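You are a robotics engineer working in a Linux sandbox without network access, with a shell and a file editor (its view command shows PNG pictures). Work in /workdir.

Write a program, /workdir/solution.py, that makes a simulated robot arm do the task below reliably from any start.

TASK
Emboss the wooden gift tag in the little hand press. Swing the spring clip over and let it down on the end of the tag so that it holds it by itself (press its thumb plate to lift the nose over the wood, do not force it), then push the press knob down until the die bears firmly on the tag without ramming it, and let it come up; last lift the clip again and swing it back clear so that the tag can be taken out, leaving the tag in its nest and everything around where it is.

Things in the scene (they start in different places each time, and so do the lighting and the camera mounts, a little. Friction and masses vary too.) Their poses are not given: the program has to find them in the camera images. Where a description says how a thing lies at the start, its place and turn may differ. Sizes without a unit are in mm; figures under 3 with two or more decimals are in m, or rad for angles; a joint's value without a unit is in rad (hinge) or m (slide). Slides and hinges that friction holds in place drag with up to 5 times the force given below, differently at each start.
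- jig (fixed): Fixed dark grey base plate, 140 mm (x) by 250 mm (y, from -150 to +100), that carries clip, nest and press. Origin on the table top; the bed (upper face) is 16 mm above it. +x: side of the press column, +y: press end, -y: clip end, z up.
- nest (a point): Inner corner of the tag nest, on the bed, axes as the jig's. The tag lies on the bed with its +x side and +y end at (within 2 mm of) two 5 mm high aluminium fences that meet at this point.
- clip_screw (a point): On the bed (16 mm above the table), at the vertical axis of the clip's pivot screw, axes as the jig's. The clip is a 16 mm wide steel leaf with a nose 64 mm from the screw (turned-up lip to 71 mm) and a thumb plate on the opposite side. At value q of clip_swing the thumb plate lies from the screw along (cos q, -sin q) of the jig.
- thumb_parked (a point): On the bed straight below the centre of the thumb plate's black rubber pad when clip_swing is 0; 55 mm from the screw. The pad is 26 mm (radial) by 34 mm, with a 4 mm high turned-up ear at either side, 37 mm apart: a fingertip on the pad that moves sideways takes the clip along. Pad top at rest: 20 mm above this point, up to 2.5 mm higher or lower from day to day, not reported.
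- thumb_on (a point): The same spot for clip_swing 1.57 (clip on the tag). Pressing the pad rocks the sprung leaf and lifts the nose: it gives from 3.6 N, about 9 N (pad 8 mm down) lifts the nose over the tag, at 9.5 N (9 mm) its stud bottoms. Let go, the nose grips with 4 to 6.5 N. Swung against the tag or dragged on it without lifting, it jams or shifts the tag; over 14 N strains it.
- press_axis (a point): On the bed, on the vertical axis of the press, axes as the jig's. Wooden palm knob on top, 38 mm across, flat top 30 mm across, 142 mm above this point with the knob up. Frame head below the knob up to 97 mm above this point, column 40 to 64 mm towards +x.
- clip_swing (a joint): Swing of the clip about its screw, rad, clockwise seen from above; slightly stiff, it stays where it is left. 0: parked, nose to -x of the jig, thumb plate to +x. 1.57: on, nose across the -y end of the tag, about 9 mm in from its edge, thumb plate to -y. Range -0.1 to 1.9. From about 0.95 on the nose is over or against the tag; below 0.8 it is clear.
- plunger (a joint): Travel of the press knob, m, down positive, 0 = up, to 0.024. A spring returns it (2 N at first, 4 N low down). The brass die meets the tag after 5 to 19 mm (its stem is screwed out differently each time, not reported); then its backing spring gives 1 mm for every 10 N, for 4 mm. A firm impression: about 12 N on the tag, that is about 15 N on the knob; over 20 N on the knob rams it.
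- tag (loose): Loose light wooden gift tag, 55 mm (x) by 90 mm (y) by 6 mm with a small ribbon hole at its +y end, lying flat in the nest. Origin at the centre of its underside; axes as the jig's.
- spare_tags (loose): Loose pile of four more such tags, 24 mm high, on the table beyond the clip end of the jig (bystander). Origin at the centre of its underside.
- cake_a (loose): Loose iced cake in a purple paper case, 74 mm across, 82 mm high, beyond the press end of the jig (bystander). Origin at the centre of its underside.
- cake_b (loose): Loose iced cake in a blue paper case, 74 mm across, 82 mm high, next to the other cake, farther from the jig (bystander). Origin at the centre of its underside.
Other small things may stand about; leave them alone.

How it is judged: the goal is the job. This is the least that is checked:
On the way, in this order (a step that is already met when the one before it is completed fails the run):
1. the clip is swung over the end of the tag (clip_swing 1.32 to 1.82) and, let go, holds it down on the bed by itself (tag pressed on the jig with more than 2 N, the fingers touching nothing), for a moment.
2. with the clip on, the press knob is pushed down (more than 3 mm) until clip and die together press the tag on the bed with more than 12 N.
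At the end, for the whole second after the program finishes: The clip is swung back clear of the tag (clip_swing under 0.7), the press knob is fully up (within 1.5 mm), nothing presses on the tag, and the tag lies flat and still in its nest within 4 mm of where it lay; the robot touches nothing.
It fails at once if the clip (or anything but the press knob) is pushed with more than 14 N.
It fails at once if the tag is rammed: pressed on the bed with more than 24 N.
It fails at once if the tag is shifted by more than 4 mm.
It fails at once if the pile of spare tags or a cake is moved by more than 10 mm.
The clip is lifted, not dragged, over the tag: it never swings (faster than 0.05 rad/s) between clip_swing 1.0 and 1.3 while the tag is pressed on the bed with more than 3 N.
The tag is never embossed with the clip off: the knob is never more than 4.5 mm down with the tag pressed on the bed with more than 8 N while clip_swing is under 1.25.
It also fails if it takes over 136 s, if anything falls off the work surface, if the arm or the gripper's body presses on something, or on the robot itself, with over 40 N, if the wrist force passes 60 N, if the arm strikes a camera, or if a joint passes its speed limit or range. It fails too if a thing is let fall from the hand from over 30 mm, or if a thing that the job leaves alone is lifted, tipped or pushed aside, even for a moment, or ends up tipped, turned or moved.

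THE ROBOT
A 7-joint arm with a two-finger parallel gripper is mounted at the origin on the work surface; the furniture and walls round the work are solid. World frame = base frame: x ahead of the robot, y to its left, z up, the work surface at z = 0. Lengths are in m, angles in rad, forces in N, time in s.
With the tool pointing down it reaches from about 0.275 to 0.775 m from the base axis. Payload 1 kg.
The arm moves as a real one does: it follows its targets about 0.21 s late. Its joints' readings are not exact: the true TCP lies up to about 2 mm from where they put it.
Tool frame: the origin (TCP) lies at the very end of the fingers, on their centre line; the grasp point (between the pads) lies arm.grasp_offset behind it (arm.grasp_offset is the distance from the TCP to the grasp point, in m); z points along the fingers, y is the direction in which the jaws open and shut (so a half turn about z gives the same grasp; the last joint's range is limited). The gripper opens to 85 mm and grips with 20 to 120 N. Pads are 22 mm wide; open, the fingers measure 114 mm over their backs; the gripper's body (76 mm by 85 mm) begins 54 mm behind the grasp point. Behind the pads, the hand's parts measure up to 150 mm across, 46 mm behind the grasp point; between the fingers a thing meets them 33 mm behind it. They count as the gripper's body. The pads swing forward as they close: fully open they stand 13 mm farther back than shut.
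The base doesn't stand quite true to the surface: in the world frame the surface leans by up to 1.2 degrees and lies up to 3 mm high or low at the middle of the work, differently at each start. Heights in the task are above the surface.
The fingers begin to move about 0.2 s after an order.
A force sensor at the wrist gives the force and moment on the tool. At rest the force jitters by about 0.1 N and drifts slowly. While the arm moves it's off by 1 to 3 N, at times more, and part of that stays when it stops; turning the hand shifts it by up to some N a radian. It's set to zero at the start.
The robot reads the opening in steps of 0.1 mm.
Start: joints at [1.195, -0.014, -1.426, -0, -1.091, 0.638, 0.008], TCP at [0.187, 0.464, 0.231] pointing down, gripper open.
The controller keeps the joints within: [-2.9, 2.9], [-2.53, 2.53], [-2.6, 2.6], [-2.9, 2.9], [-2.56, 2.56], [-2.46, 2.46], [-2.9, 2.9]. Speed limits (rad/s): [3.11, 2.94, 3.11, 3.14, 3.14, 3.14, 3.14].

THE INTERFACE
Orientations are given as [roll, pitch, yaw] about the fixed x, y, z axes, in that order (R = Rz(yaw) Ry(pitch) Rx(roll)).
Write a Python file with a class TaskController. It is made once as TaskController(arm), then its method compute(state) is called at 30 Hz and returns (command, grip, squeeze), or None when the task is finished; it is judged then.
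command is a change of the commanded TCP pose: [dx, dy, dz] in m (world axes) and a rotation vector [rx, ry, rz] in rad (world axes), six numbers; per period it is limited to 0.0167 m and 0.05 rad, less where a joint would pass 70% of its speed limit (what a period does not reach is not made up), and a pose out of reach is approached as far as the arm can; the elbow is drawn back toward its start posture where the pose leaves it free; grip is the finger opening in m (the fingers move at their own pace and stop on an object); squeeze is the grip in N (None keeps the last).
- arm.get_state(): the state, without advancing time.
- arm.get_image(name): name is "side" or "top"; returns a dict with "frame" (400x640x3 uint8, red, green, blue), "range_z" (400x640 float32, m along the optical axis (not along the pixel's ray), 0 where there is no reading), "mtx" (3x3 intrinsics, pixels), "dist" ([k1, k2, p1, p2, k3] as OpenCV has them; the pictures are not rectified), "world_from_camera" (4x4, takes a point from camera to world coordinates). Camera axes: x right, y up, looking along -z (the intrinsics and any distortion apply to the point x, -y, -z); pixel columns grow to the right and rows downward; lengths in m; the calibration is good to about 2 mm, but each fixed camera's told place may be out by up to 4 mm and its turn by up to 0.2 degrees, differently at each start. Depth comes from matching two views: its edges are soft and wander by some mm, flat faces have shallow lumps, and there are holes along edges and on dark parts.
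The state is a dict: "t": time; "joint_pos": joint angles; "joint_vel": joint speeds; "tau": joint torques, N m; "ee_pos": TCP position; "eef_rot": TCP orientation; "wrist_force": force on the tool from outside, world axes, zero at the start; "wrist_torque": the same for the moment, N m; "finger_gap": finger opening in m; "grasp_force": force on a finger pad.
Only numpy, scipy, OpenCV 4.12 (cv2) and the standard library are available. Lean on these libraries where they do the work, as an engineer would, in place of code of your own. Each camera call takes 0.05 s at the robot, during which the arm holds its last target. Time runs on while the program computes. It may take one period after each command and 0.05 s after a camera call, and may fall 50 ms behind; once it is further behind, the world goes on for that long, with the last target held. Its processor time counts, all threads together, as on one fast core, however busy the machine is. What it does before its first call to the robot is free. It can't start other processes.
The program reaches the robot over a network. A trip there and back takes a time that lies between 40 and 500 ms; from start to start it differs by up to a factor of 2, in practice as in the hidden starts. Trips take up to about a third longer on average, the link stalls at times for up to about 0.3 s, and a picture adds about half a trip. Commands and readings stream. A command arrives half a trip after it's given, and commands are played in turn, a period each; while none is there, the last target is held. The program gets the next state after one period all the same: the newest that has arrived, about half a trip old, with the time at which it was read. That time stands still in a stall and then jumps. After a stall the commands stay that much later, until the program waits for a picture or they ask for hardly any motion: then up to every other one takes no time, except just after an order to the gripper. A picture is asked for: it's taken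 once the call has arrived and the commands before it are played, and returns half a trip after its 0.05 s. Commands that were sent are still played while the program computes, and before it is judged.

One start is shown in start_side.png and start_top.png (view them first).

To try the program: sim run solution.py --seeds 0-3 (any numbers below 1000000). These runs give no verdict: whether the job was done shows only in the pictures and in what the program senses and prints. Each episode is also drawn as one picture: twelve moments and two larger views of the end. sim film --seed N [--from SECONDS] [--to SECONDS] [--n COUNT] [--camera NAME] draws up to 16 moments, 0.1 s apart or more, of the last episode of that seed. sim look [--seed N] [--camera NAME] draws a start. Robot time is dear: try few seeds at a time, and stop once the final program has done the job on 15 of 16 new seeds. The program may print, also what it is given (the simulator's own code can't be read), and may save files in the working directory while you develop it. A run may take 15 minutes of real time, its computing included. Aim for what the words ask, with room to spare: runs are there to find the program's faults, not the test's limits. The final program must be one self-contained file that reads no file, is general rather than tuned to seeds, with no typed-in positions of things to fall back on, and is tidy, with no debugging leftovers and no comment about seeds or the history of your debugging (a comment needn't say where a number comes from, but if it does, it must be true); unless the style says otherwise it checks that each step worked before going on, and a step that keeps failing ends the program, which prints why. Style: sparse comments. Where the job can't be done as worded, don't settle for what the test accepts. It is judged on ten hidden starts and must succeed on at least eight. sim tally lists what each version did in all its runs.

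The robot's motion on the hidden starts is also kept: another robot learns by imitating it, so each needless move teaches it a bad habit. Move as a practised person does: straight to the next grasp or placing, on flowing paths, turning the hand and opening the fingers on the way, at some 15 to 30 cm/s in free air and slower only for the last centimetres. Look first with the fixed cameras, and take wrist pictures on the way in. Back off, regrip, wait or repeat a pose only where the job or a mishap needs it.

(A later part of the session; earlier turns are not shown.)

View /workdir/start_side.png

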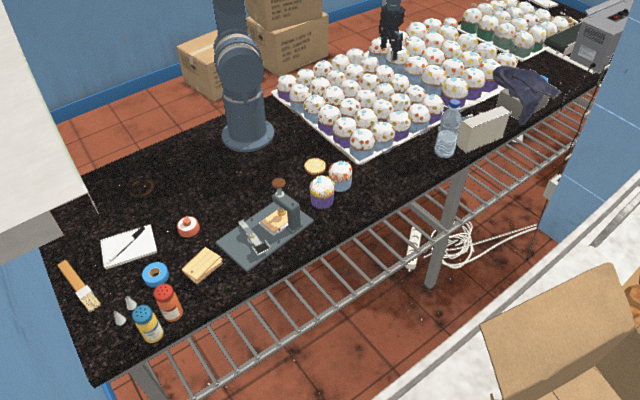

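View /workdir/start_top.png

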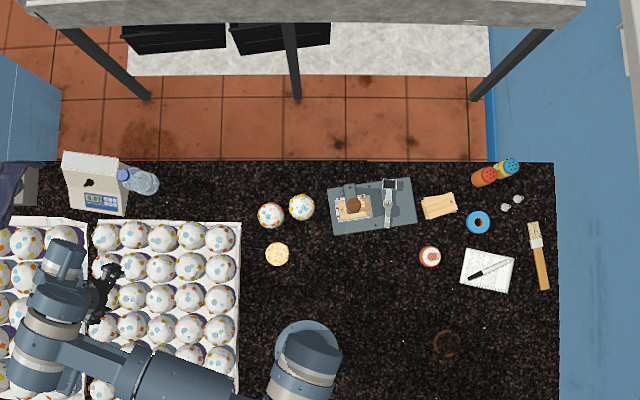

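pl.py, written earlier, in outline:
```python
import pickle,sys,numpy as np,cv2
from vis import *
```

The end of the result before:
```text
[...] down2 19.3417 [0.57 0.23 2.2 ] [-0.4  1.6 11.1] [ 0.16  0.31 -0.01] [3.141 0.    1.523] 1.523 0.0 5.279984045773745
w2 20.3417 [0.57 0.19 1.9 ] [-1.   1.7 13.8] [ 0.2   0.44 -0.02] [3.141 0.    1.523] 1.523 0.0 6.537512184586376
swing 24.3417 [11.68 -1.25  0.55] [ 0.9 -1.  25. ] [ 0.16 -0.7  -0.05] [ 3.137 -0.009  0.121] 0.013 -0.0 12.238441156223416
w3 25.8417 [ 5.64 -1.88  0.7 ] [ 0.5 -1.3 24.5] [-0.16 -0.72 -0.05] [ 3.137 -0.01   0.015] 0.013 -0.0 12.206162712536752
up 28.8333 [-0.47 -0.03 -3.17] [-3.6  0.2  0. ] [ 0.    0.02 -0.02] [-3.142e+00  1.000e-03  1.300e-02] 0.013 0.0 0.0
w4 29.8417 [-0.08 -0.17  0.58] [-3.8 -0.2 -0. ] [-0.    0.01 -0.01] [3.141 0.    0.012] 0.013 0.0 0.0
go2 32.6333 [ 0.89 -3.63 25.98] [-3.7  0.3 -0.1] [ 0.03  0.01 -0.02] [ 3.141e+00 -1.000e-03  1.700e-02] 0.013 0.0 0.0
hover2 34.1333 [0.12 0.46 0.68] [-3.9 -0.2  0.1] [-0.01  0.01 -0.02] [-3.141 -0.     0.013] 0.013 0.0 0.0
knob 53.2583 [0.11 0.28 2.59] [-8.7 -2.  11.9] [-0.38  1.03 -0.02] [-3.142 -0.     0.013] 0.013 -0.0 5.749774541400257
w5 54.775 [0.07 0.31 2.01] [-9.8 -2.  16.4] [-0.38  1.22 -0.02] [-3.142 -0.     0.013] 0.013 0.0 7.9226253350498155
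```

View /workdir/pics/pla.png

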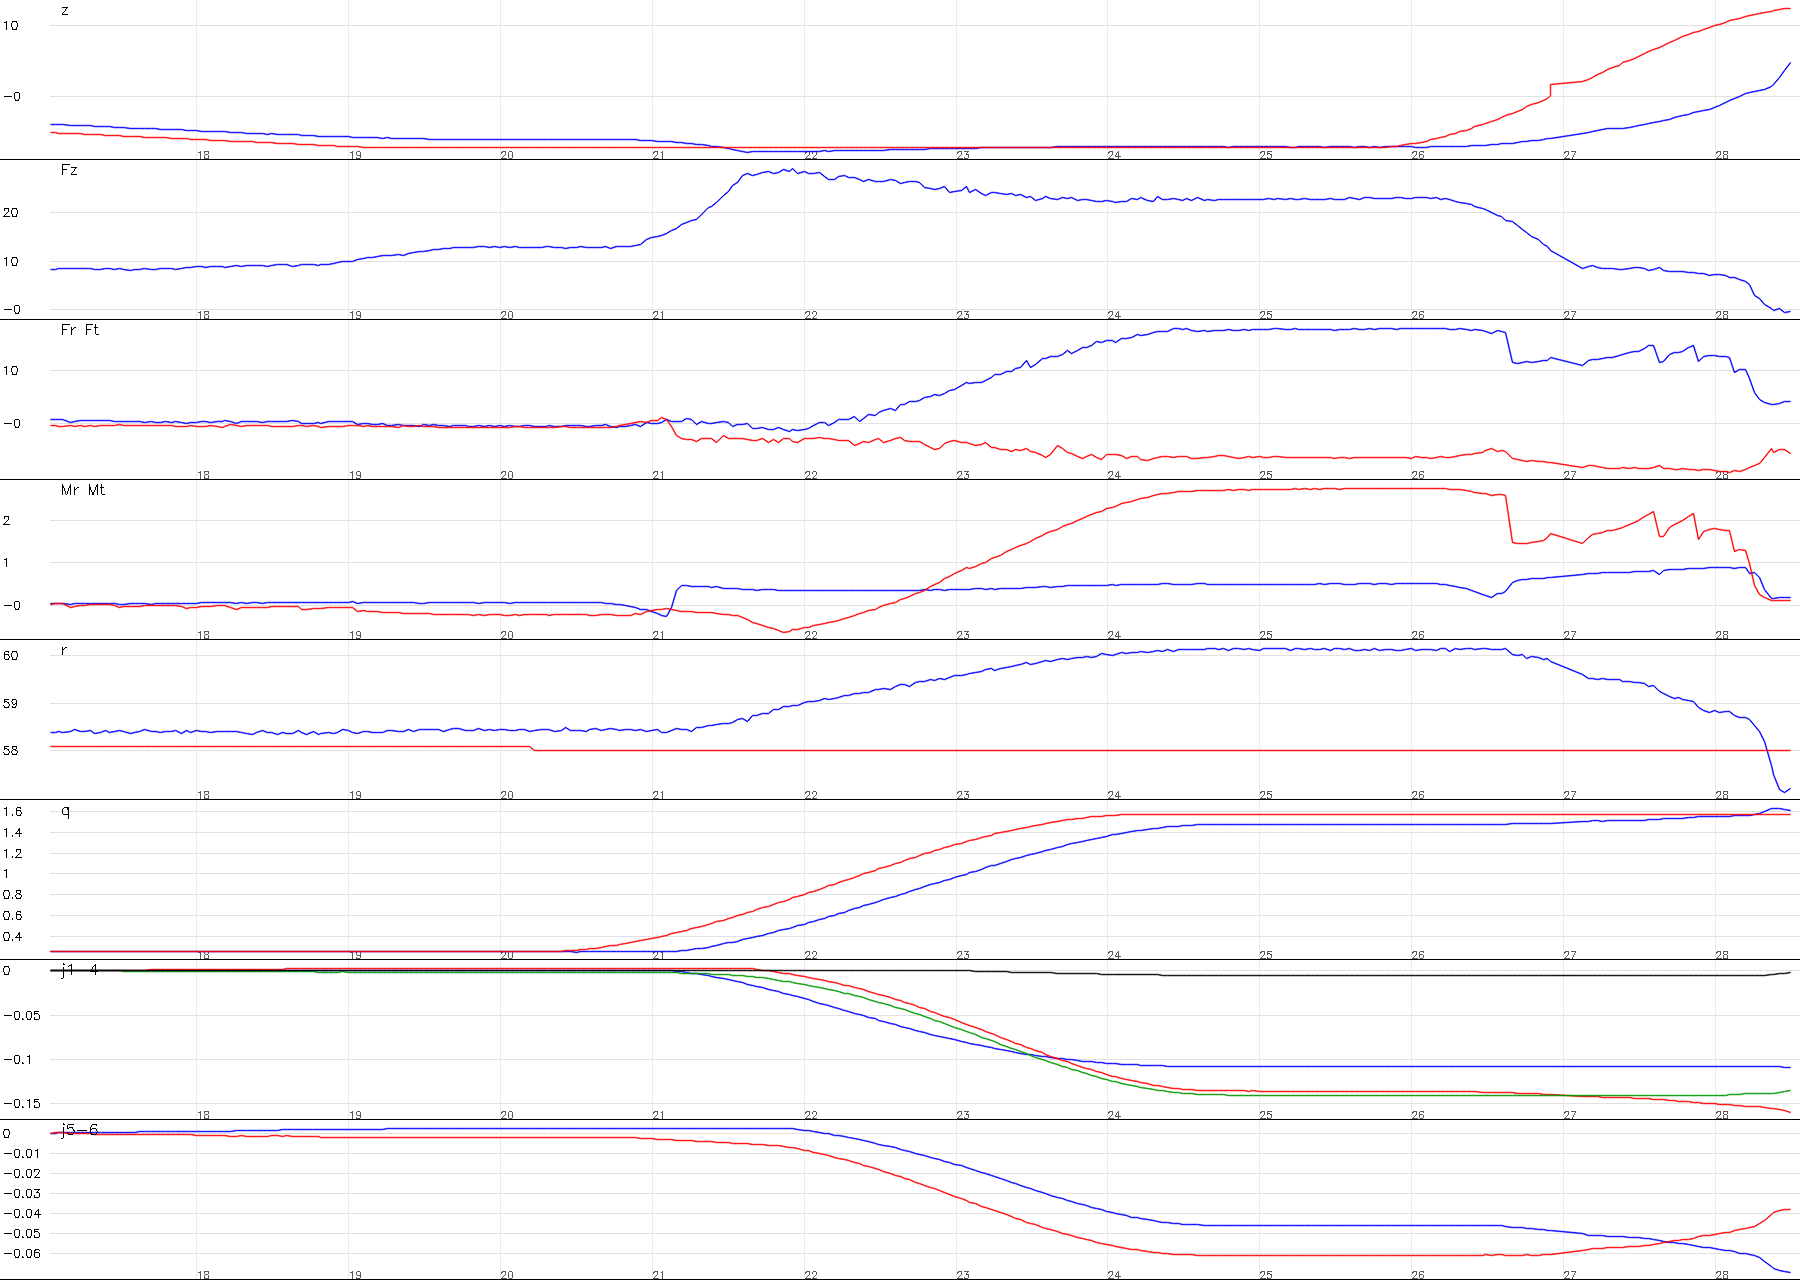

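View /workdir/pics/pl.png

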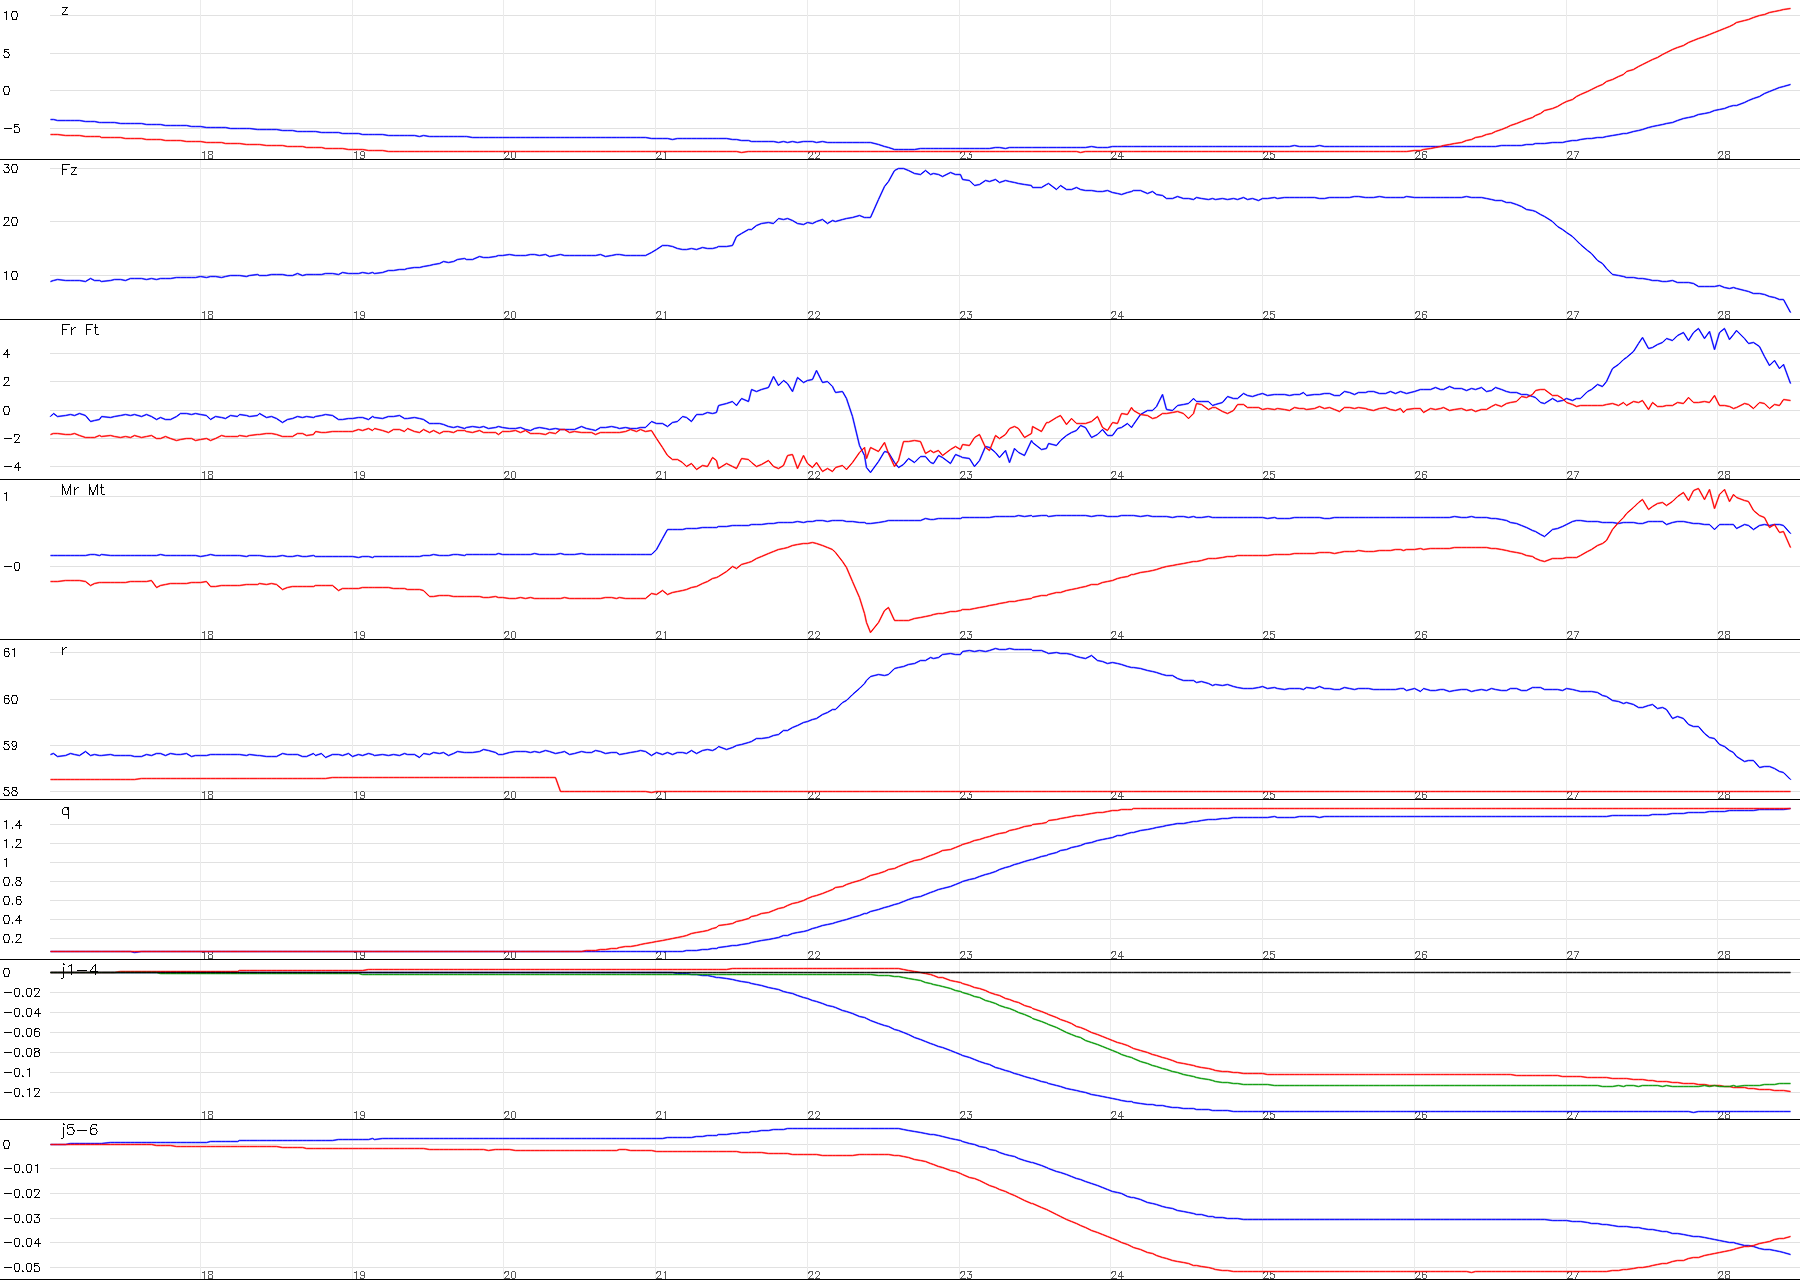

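```bash
cd /workdir; cat > pl3.py <<'E'
from pl import *
f=sys.argv[1];t0,t1=map(float,sys.argv[2:4]);lag=float(sys.argv[4])
d=pickle.load(open(f,'rb'));L=d['log']
A=lambda k:np.array([l[k] for l in L]);t=A('t');p=A('ee_pos');c=A('cp');n=np.arange(len(t))
cd=np.stack([np.interp(n-lag*30,n,c[:,k]) for k in range(3)],1);e=(p-cd)*1000
k=(t>t0)&(t<t1);t=t[k];tau=A('tau')[k];R=Rotation.from_euler('xyz',A('eef_rot')).as_matrix()[k][:,:,2]
jp=A('joint_pos')[k];jv=A('joint_vel')[k]
cv2.imwrite('pics/pl.png',plot([('err xyz',t,list(np.clip(e[k],-7,7).T)),('tilt',t,list(R[:,:2].T*1000)),('Fz,2g',t,[A('wrist_force')[k,2],2*A('grasp_force')[k]]),('Fz-2g',t,[A('wrist_force')[k,2]-2*A('grasp_force')[k]]),('tau2',t,[tau[:,1]]),('tau3',t,[tau[:,2]]),('tau5,6,1',t,[tau[:,4],tau[:,5],tau[:,0]]),('v2356',t,list(np.clip(jv[:,[1,2,4,5]],-.03,.03).T))],H=165))
E
python3 pl3.py logs/p0.pkl 4 54 .5; cp pics/pl.png pics/pla.png;python3 pl3.py logs/p1.pkl 4 58 .6
python3 - <<'E'
import pickle,numpy as np
from scipy.optimize import least_squares
L=sum([pickle.load(open(f'logs/p{k}.pkl','rb'))['log'] for k in (0,1)],[])
q=np.array([l['joint_pos'] for l in L]);p=np.array([l['ee_pos'] for l in L])
r=p[:,0]*np.cos(q[:,0])+p[:,1]*np.sin(q[:,0]);s=-p[:,0]*np.sin(q[:,0])+p[:,1]*np.cos(q[:,0])
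a=np.c_[q[:,1],q[:,1]-q[:,2],q[:,1]-q[:,2]-q[:,4]]
A=np.c_[np.exp(1j*a),np.ones(len(q))];x=np.linalg.lstsq(A,p[:,2]+1j*r,rcond=None)[0];print(x.round(3),np.std(A@x-p[:,2]-1j*r),s.mean(),s.std())
print([ (round(l['t'],2),round(l['grasp_force'],3)) for l in L[245:275]])
E
```

View /workdir/pics/pla.png

View /workdir/pics/pl.png

```text
[0.262+0.018j 0.39 -0.051j 0.213-0.016j 0.019-0.031j] 0.0008099907490273333 -0.003886356520550171 0.00042968275719851073
[(9.72, 0.333), (9.77, 0.856), (9.79, 1.089), (9.82, 1.35), (9.86, 1.618), (9.89, 1.649), (9.92, 1.682), (9.96, 1.755), (9.99, 1.822), (10.03, 1.909), (10.06, 1.96), (10.1, 2.041), (10.13, 2.102), (10.16, 2.146), (10.2, 2.217), (10.22, 2.257), (10.27, 2.313), (10.3, 2.347), (10.32, 2.366), (10.37, 2.388), (10.4, 2.399), (10.43, 2.405), (10.45, 2.41), (10.49, 2.416), (10.53, 2.422), (10.55, 2.426), (10.6, 2.434), (10.63, 2.44), (10.66, 2.444), (10.69, 2.449)]
```

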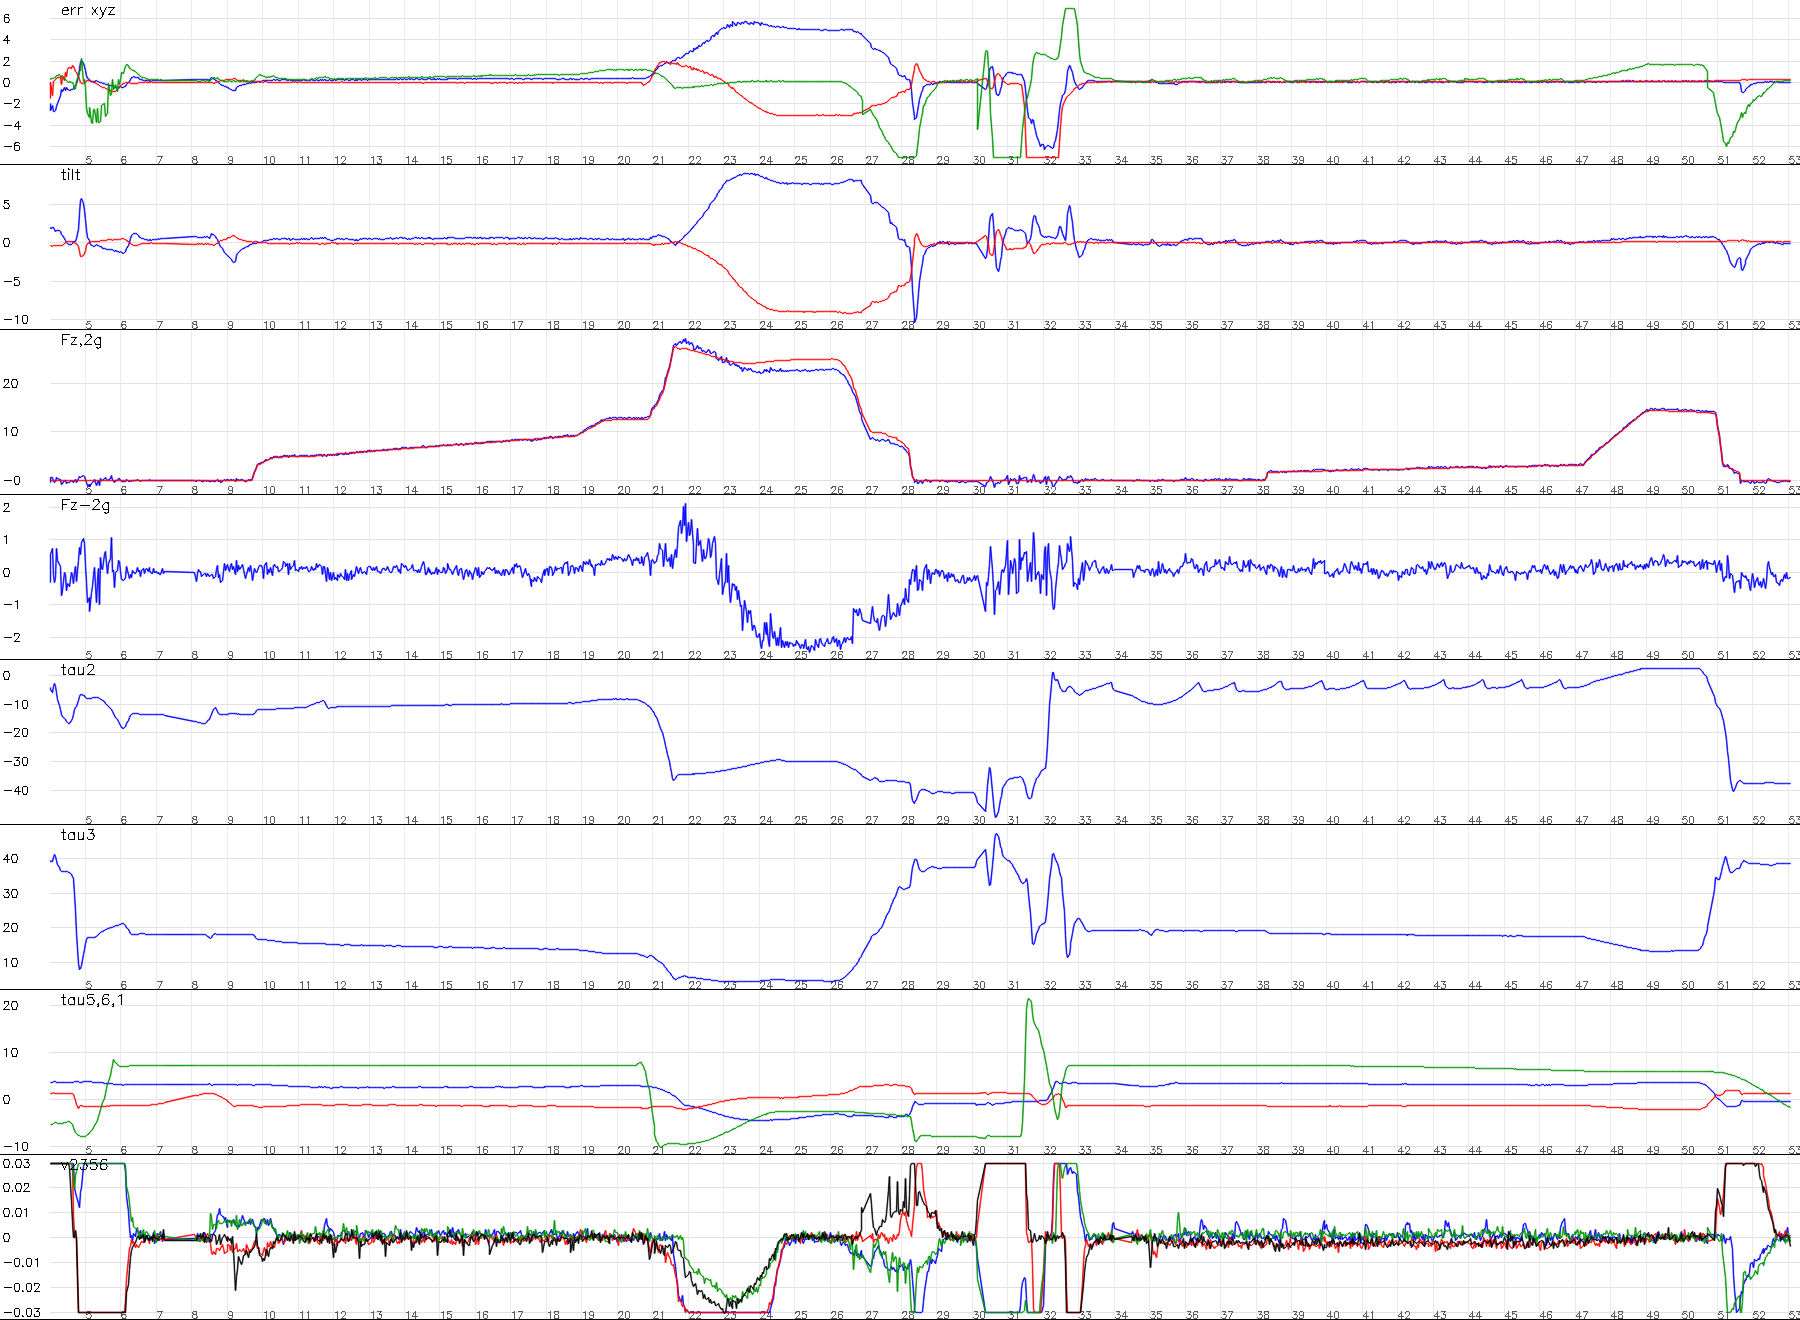

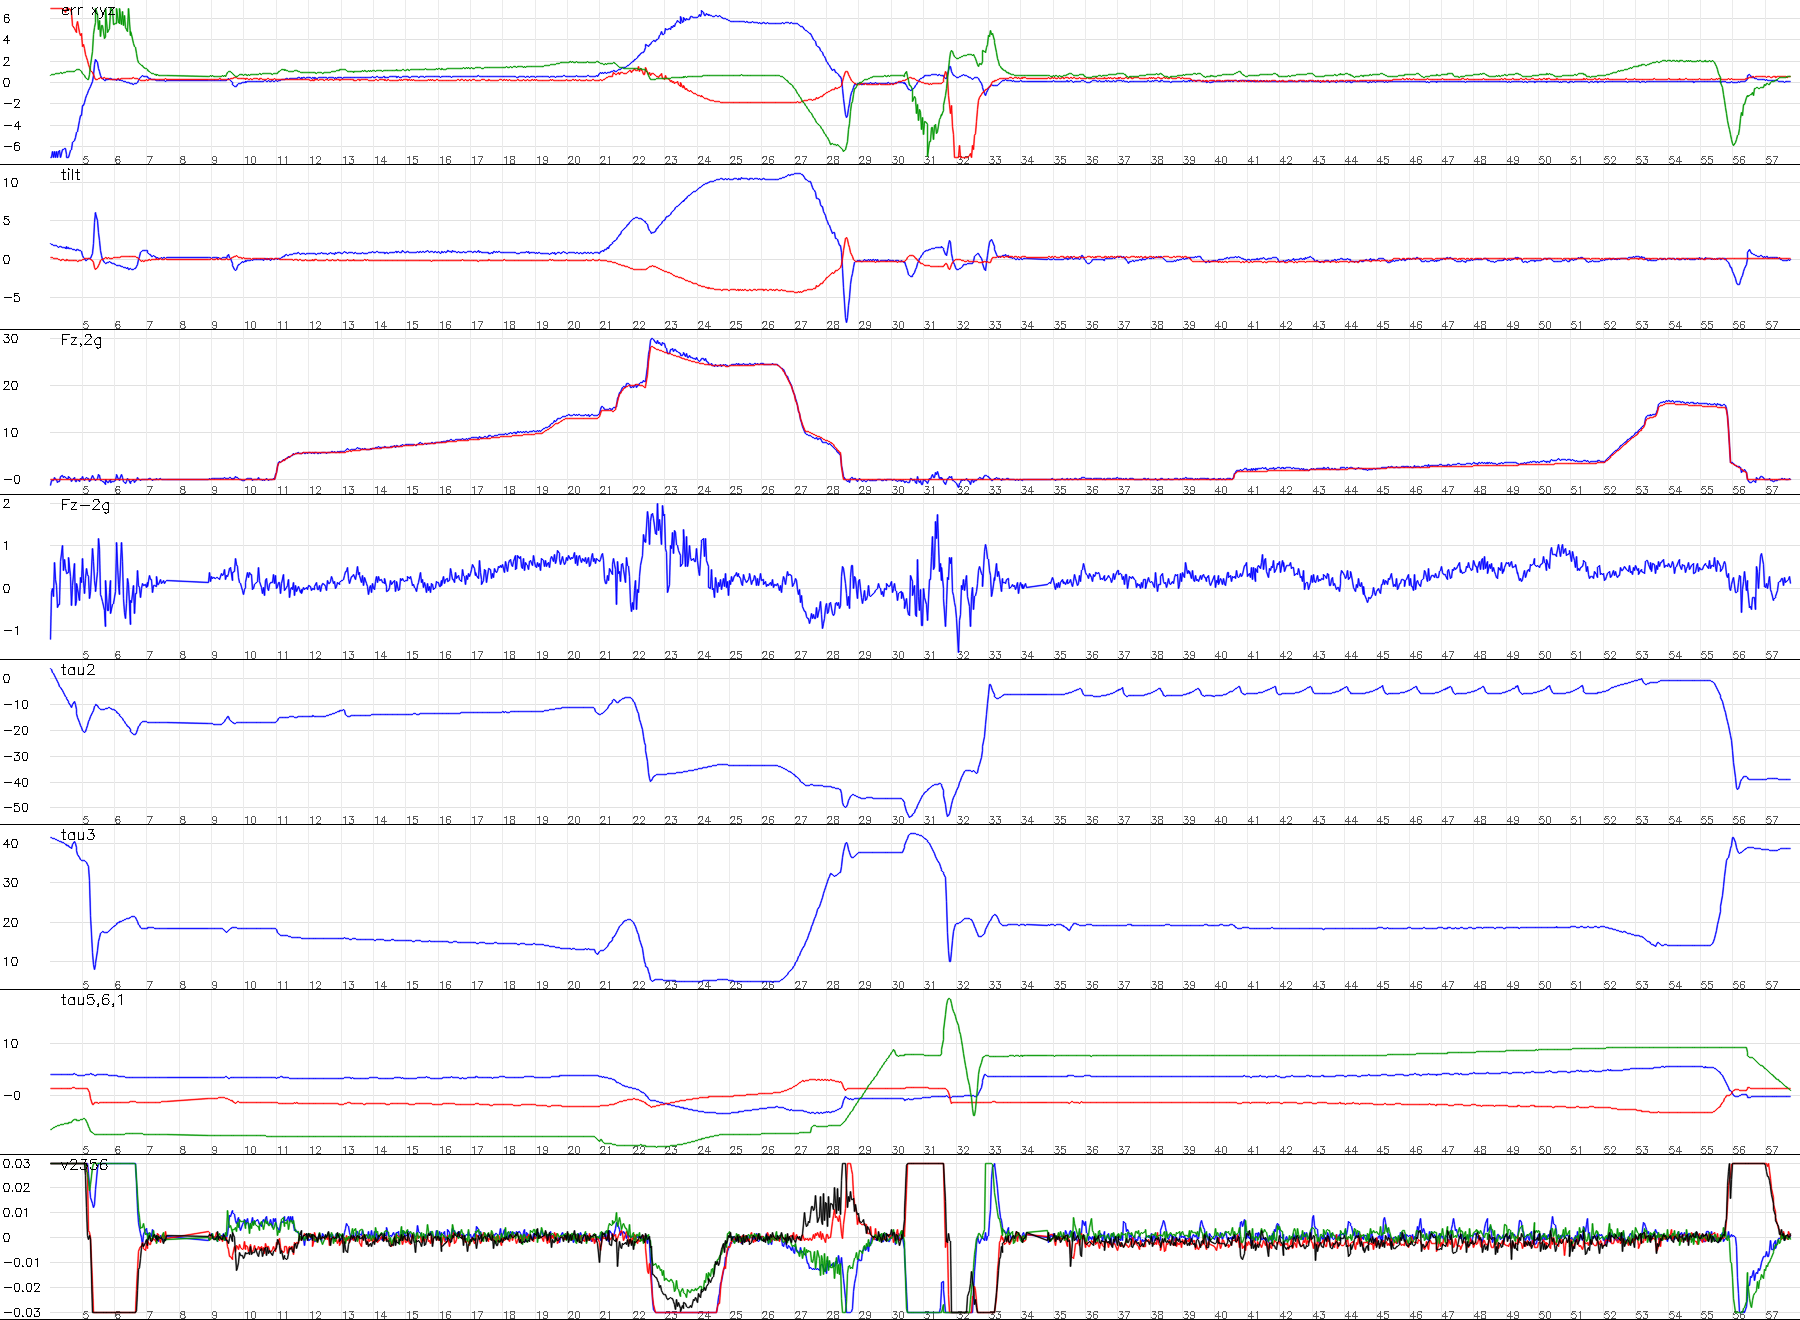

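```bash
cd /workdir; cat > kin.py <<'E'
import pickle,numpy as np
from scipy.optimize import least_squares
from scipy.spatial.transform import Rotation as Ro
np.set_printoptions(suppress=True,linewidth=160,precision=4)
L=sum([pickle.load(open(f'logs/p{k}.pkl','rb'))['log'] for k in (0,1)],[])[::3]
q=np.array([l['joint_pos'] for l in L]);p=np.array([l['ee_pos'] for l in L]);R=Ro.from_euler('xyz',[l['eef_rot'] for l in L])
def fk(q,ax,off):
    r=Ro.identity(len(q));P=np.zeros((len(q),3))
    for i in range(7):
        r=r*Ro.from_rotvec(q[:,i,None]*ax[i]);P=P+r.apply(off[i])
    return P,r
for s4 in(1,-1):
 for s7 in(1,-1):
  ax=np.array([[0,0,1],[0,1,0],[0,-1,0],[0,0,s4],[0,-1,0],[0,1,0],[0,0,s7]],float)
  _,r=fk(q,ax,np.zeros((7,3)));E=(r.inv()*R);print(s4,s7,E.mean().as_euler('xyz'),(E*E.mean().inv()).magnitude().std())
ax=np.array([[0,0,1],[0,1,0],[0,-1,0],[0,0,1],[0,-1,0],[0,1,0],[0,0,1]],float)
f=lambda x:np.r_[(fk(q,ax,x.reshape(7,3))[0]-p).ravel(),x*1e-4]
r=least_squares(f,np.zeros(21));print(r.x.reshape(7,3),np.std(r.fun[:-21]))
E
python3 kin.py
python3 - <<'E'
from pl import *
for k in (0,1):
  d=pickle.load(open(f'logs/p{k}.pkl','rb'));L=d['log'];J=Frame(d['o'],d['yaw'],d['sl'])
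  z=np.array([J.to_local(l['ee_pos'])[2] for l in L]);g=np.array([2*l['grasp_force'] for l in L]);ph=np.array([l['ph'] for l in L])
  i=np.argmax(g>0)
  print([(round((z[j]-PAD_TOP)*1e3,2),round(g[j],2)) for j in list(range(i-2,i+12))+list(range(i+12,i+310,12))])
  print([(round((z[j]-PAD_TOP)*1e3,2),round(g[j],2)) for j in np.nonzero(ph=='up')[0][30::2]])
  print([(round((z[j]-KNOB_TOP)*1e3,2),round((J.to_local(L[j]['cp'])[2]-KNOB_TOP)*1e3,2),round(g[j],2)) for j in np.nonzero((ph=='knob')|(ph=='w5'))[0][-130::5]])
  i=np.nonzero((ph=='knob')&(g>0))[0][0];print('knob',z[i]-KNOB_TOP,g[i:i+9])
E
```

```text
1 1 [0.     0.     3.1416] 1.635706823553907e-16
1 -1 [0.     0.     2.8259] 1.1325047588436896
-1 1 [-0.0004 -0.0001  3.1415] 0.0018536718812045818
-1 -1 [-0.0007 -0.0001  2.8254] 1.1322798348549064
[[-0.      0.0026  0.289 ]
 [ 0.      0.0026  0.292 ]
 [-0.      0.0026  0.2156]
 [ 0.     -0.0039  0.2156]
 [-0.     -0.0039  0.1314]
 [ 0.     -0.0039  0.1562]
 [-0.      0.      0.1562]] 9.772346055628378e-10
[(np.float64(4.46), np.float64(0.0)), (np.float64(4.35), np.float64(0.0)), (np.float64(4.22), np.float64(0.67)), (np.float64(4.03), np.float64(1.71)), (np.float64(4.0), np.float64(2.18)), (np.float64(3.93), np.float64(2.7)), (np.float64(3.86), np.float64(3.24)), (np.float64(3.81), np.float64(3.3)), (np.float64(3.71), np.float64(3.36)), (np.float64(3.48), np.float64(3.51)), (np.float64(3.31), np.float64(3.64)), (np.float64(3.08), np.float64(3.82)), (np.float64(2.93), np.float64(3.92)), (np.float64(2.67), np.float64(4.08)), (np.float64(2.49), np.float64(4.2)), (np.float64(1.55), np.float64(4.84)), (np.float64(1.45), np.float64(4.95)), (np.float64(1.37), np.float64(5.01)), (np.float64(1.22), np.float64(5.11)), (np.float64(0.67), np.float64(5.51)), (np.float64(0.32), np.float64(5.72)), (np.float64(-0.06), np.float64(5.96)), (np.float64(-0.44), np.float64(6.18)), (np.float64(-0.81), np.float64(6.4)), (np.float64(-1.14), np.float64(6.62)), (np.float64(-1.57), np.float64(6.82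)), (np.float64(-1.92), np.float64(7.02)), (np.float64(-2.31), np.float64(7.28)), (np.float64(-2.67), np.float64(7.49)), (np.float64(-3.08), np.float64(7.72)), (np.float64(-3.44), np.float64(7.94)), (np.float64(-3.78), np.float64(8.16)), (np.float64(-4.21), np.float64(8.38)), (np.float64(-4.54), np.float64(8.59)), (np.float64(-4.95), np.float64(8.82)), (np.float64(-5.31), np.float64(9.02)), (np.float64(-5.69), np.float64(9.54)), (np.float64(-5.9), np.float64(11.15)), (np.float64(-6.02), np.float64(12.4))]
[(np.float64(-6.35), np.float64(17.6)), (np.float64(-6.23), np.float64(16.32)), (np.float64(-6.01), np.float64(14.63)), (np.float64(-5.89), np.float64(13.56)), (np.float64(-5.89), np.float64(13.56)), (np.float64(-5.89), np.float64(13.56)), (np.float64(-5.16), np.float64(10.0)), (np.float64(-4.92), np.float64(9.98)), (np.float64(-4.63), np.float64(9.86)), (np.float64(-4.5), np.float64(9.81)), (np.float64(-4.43), np.float64(9.8)), (np.float64(-4.24), np.float64(9.75)), (np.float64(-3.94), np.float64(9.67)), (np.float64(-3.64), np.float64(9.57)), (np.float64(-3.39), np.float64(9.06)), (np.float64(-2.97), np.float64(9.0)), (np.float64(-2.69), np.float64(8.89)), (np.float64(-2.27), np.float64(8.76)), (np.float64(-1.98), np.float64(8.33)), (np.float64(-1.52), np.float64(8.09)), (np.float64(-0.81), np.float64(7.59)), (np.float64(-0.27), np.float64(6.95)), (np.float64(0.38), np.float64(6.56)), (np.float64(0.73), np.float64(3.2)), (np.float64(0.99), np.float64(0.79)), (np.float64(1.7), np.float64(0.0)), (np.float64(3.69), np.float64(0.0)), (np.float64(5.87), np.float64(0.0)), (np.float64(7.78), np.float64(0.0)), (np.float64(8.97), np.float64(0.0))]
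[(np.float64(-8.15), np.float64(-9.0), np.float64(2.98)), (np.float64(-8.37), np.float64(-9.25), np.float64(3.01)), (np.float64(-8.58), np.float64(-9.5), np.float64(3.03)), (np.float64(-8.76), np.float64(-9.75), np.float64(3.05)), (np.float64(-8.92), np.float64(-10.0), np.float64(3.07)), (np.float64(-9.15), np.float64(-10.25), np.float64(3.1)), (np.float64(-9.62), np.float64(-10.5), np.float64(3.15)), (np.float64(-9.92), np.float64(-10.75), np.float64(3.17)), (np.float64(-10.06), np.float64(-11.0), np.float64(3.19)), (np.float64(-10.28), np.float64(-11.25), np.float64(3.48)), (np.float64(-10.41), np.float64(-11.5), np.float64(4.63)), (np.float64(-10.55), np.float64(-11.75), np.float64(5.83)), (np.float64(-10.65), np.float64(-12.0), np.float64(6.82)), (np.float64(-10.78), np.float64(-12.25), np.float64(7.88)), (np.float64(-10.85), np.float64(-12.5), np.float64(8.84)), (np.float64(-11.0), np.float64(-12.75), np.float64(9.9)), (np.float64(-11.12), np.float64(-13.0), np.float64(10.91)), (np.float64(-11.25), np.float64(-13.2), np.float64(11.86)), (np.float64(-11.34), np.float64(-13.2), np.float64(12.91)), (np.float64(-11.45), np.float64(-13.2), np.float64(13.85)), (np.float64(-11.48), np.float64(-13.2), np.float64(14.32)), (np.float64(-11.5), np.float64(-13.2), np.float64(14.35)), (np.float64(-11.51), np.float64(-13.2), np.float64(14.33)), (np.float64(-11.54), np.float64(-13.2), np.float64(14.29)), (np.float64(-11.52), np.float64(-13.2), np.float64(14.25)), (np.float64(-11.54), np.float64(-13.2), np.float64(14.21))]
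knob 0.003243223100614645 [0.0362889  0.78641307 1.44542379 1.57422134 1.73454277 1.7385275
 1.74487968 1.74902743 1.75594967]
[(np.float64(3.49), np.float64(0.0)), (np.float64(3.32), np.float64(0.0)), (np.float64(3.16), np.float64(0.75)), (np.float64(3.03), np.float64(1.69)), (np.float64(2.89), np.float64(2.83)), (np.float64(2.83), np.float64(3.47)), (np.float64(2.74), np.float64(3.71)), (np.float64(2.64), np.float64(3.8)), (np.float64(2.58), np.float64(3.87)), (np.float64(2.36), np.float64(4.04)), (np.float64(2.16), np.float64(4.2)), (np.float64(2.02), np.float64(4.32)), (np.float64(1.78), np.float64(4.51)), (np.float64(1.62), np.float64(4.63)), (np.float64(1.37), np.float64(4.81)), (np.float64(0.13), np.float64(5.72)), (np.float64(0.08), np.float64(5.74)), (np.float64(0.08), np.float64(5.74)), (np.float64(-0.01), np.float64(5.82)), (np.float64(-0.61), np.float64(6.22)), (np.float64(-0.93), np.float64(6.43)), (np.float64(-1.3), np.float64(6.73)), (np.float64(-1.62), np.float64(6.96)), (np.float64(-2.05), np.float64(7.24)), (np.float64(-2.37), np.float64(7.5)), (np.float64(-2.77), np.float64(7.76)), (np.float64(-3.14), np.float64(8.0)), (np.float64(-3.51), np.float64(8.26)), (np.float64(-3.86), np.float64(8.51)), (np.float64(-4.23), np.float64(8.74)), (np.float64(-4.61), np.float64(9.0)), (np.float64(-4.96), np.float64(9.25)), (np.float64(-5.32), np.float64(9.49)), (np.float64(-5.68), np.float64(9.75)), (np.float64(-5.97), np.float64(10.65)), (np.float64(-6.16), np.float64(12.3)), (np.float64(-6.26), np.float64(13.07)), (np.float64(-6.27), np.float64(13.08)), (np.float64(-6.31), np.float64(13.57))]
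[(np.float64(-7.06), np.float64(20.66)), (np.float64(-6.91), np.float64(19.18)), (np.float64(-6.74), np.float64(17.92)), (np.float64(-6.63), np.float64(16.38)), (np.float64(-6.4), np.float64(14.7)), (np.float64(-6.26), np.float64(13.14)), (np.float64(-6.09), np.float64(11.71)), (np.float64(-5.88), np.float64(10.39)), (np.float64(-5.65), np.float64(10.31)), (np.float64(-5.3), np.float64(10.17)), (np.float64(-4.93), np.float64(9.86)), (np.float64(-4.64), np.float64(9.69)), (np.float64(-4.34), np.float64(9.45)), (np.float64(-3.96), np.float64(9.3)), (np.float64(-3.57), np.float64(9.01)), (np.float64(-3.2), np.float64(8.86)), (np.float64(-2.88), np.float64(8.64)), (np.float64(-2.52), np.float64(8.37)), (np.float64(-2.17), np.float64(8.08)), (np.float64(-1.93), np.float64(7.91)), (np.float64(-1.34), np.float64(7.5)), (np.float64(-0.72), np.float64(6.88)), (np.float64(-0.11), np.float64(6.34)), (np.float64(0.37), np.float64(5.92)), (np.float64(0.77), np.float64(2.83)), (np.float64(1.03), np.float64(0.18)), (np.float64(2.12), np.float64(0.0)), (np.float64(4.1), np.float64(0.0)), (np.float64(6.37), np.float64(0.0)), (np.float64(7.74), np.float64(0.0))]
[(np.float64(-14.01), np.float64(-15.55), np.float64(3.39)), (np.float64(-14.35), np.float64(-15.8), np.float64(3.42)), (np.float64(-14.5), np.float64(-16.05), np.float64(3.44)), (np.float64(-14.71), np.float64(-16.3), np.float64(3.46)), (np.float64(-14.92), np.float64(-16.55), np.float64(3.48)), (np.float64(-15.08), np.float64(-16.8), np.float64(3.5)), (np.float64(-15.55), np.float64(-17.05), np.float64(3.56)), (np.float64(-15.83), np.float64(-17.3), np.float64(3.58)), (np.float64(-16.02), np.float64(-17.55), np.float64(3.6)), (np.float64(-16.26), np.float64(-17.8), np.float64(3.63)), (np.float64(-16.38), np.float64(-18.05), np.float64(4.24)), (np.float64(-16.48), np.float64(-18.3), np.float64(5.5)), (np.float64(-16.54), np.float64(-18.55), np.float64(6.33)), (np.float64(-16.74), np.float64(-18.8), np.float64(7.32)), (np.float64(-16.83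), np.float64(-19.05), np.float64(8.36)), (np.float64(-16.93), np.float64(-19.3), np.float64(9.24)), (np.float64(-17.06), np.float64(-19.55), np.float64(10.41)), (np.float64(-17.28), np.float64(-19.75), np.float64(12.32)), (np.float64(-17.38), np.float64(-19.75), np.float64(13.22)), (np.float64(-17.44), np.float64(-19.75), np.float64(13.88)), (np.float64(-17.68), np.float64(-19.75), np.float64(15.87)), (np.float64(-17.73), np.float64(-19.75), np.float64(16.24)), (np.float64(-17.71), np.float64(-19.75), np.float64(16.17)), (np.float64(-17.75), np.float64(-19.75), np.float64(16.08)), (np.float64(-17.73), np.float64(-19.75), np.float64(16.0)), (np.float64(-17.71), np.float64(-19.75), np.float64(15.91))]
knob 0.0009875054840366992 [0.27145571 1.08006293 1.37450774 1.55660363 1.74007515 1.73636872
 1.7424517  1.77175262 1.78466351]
```

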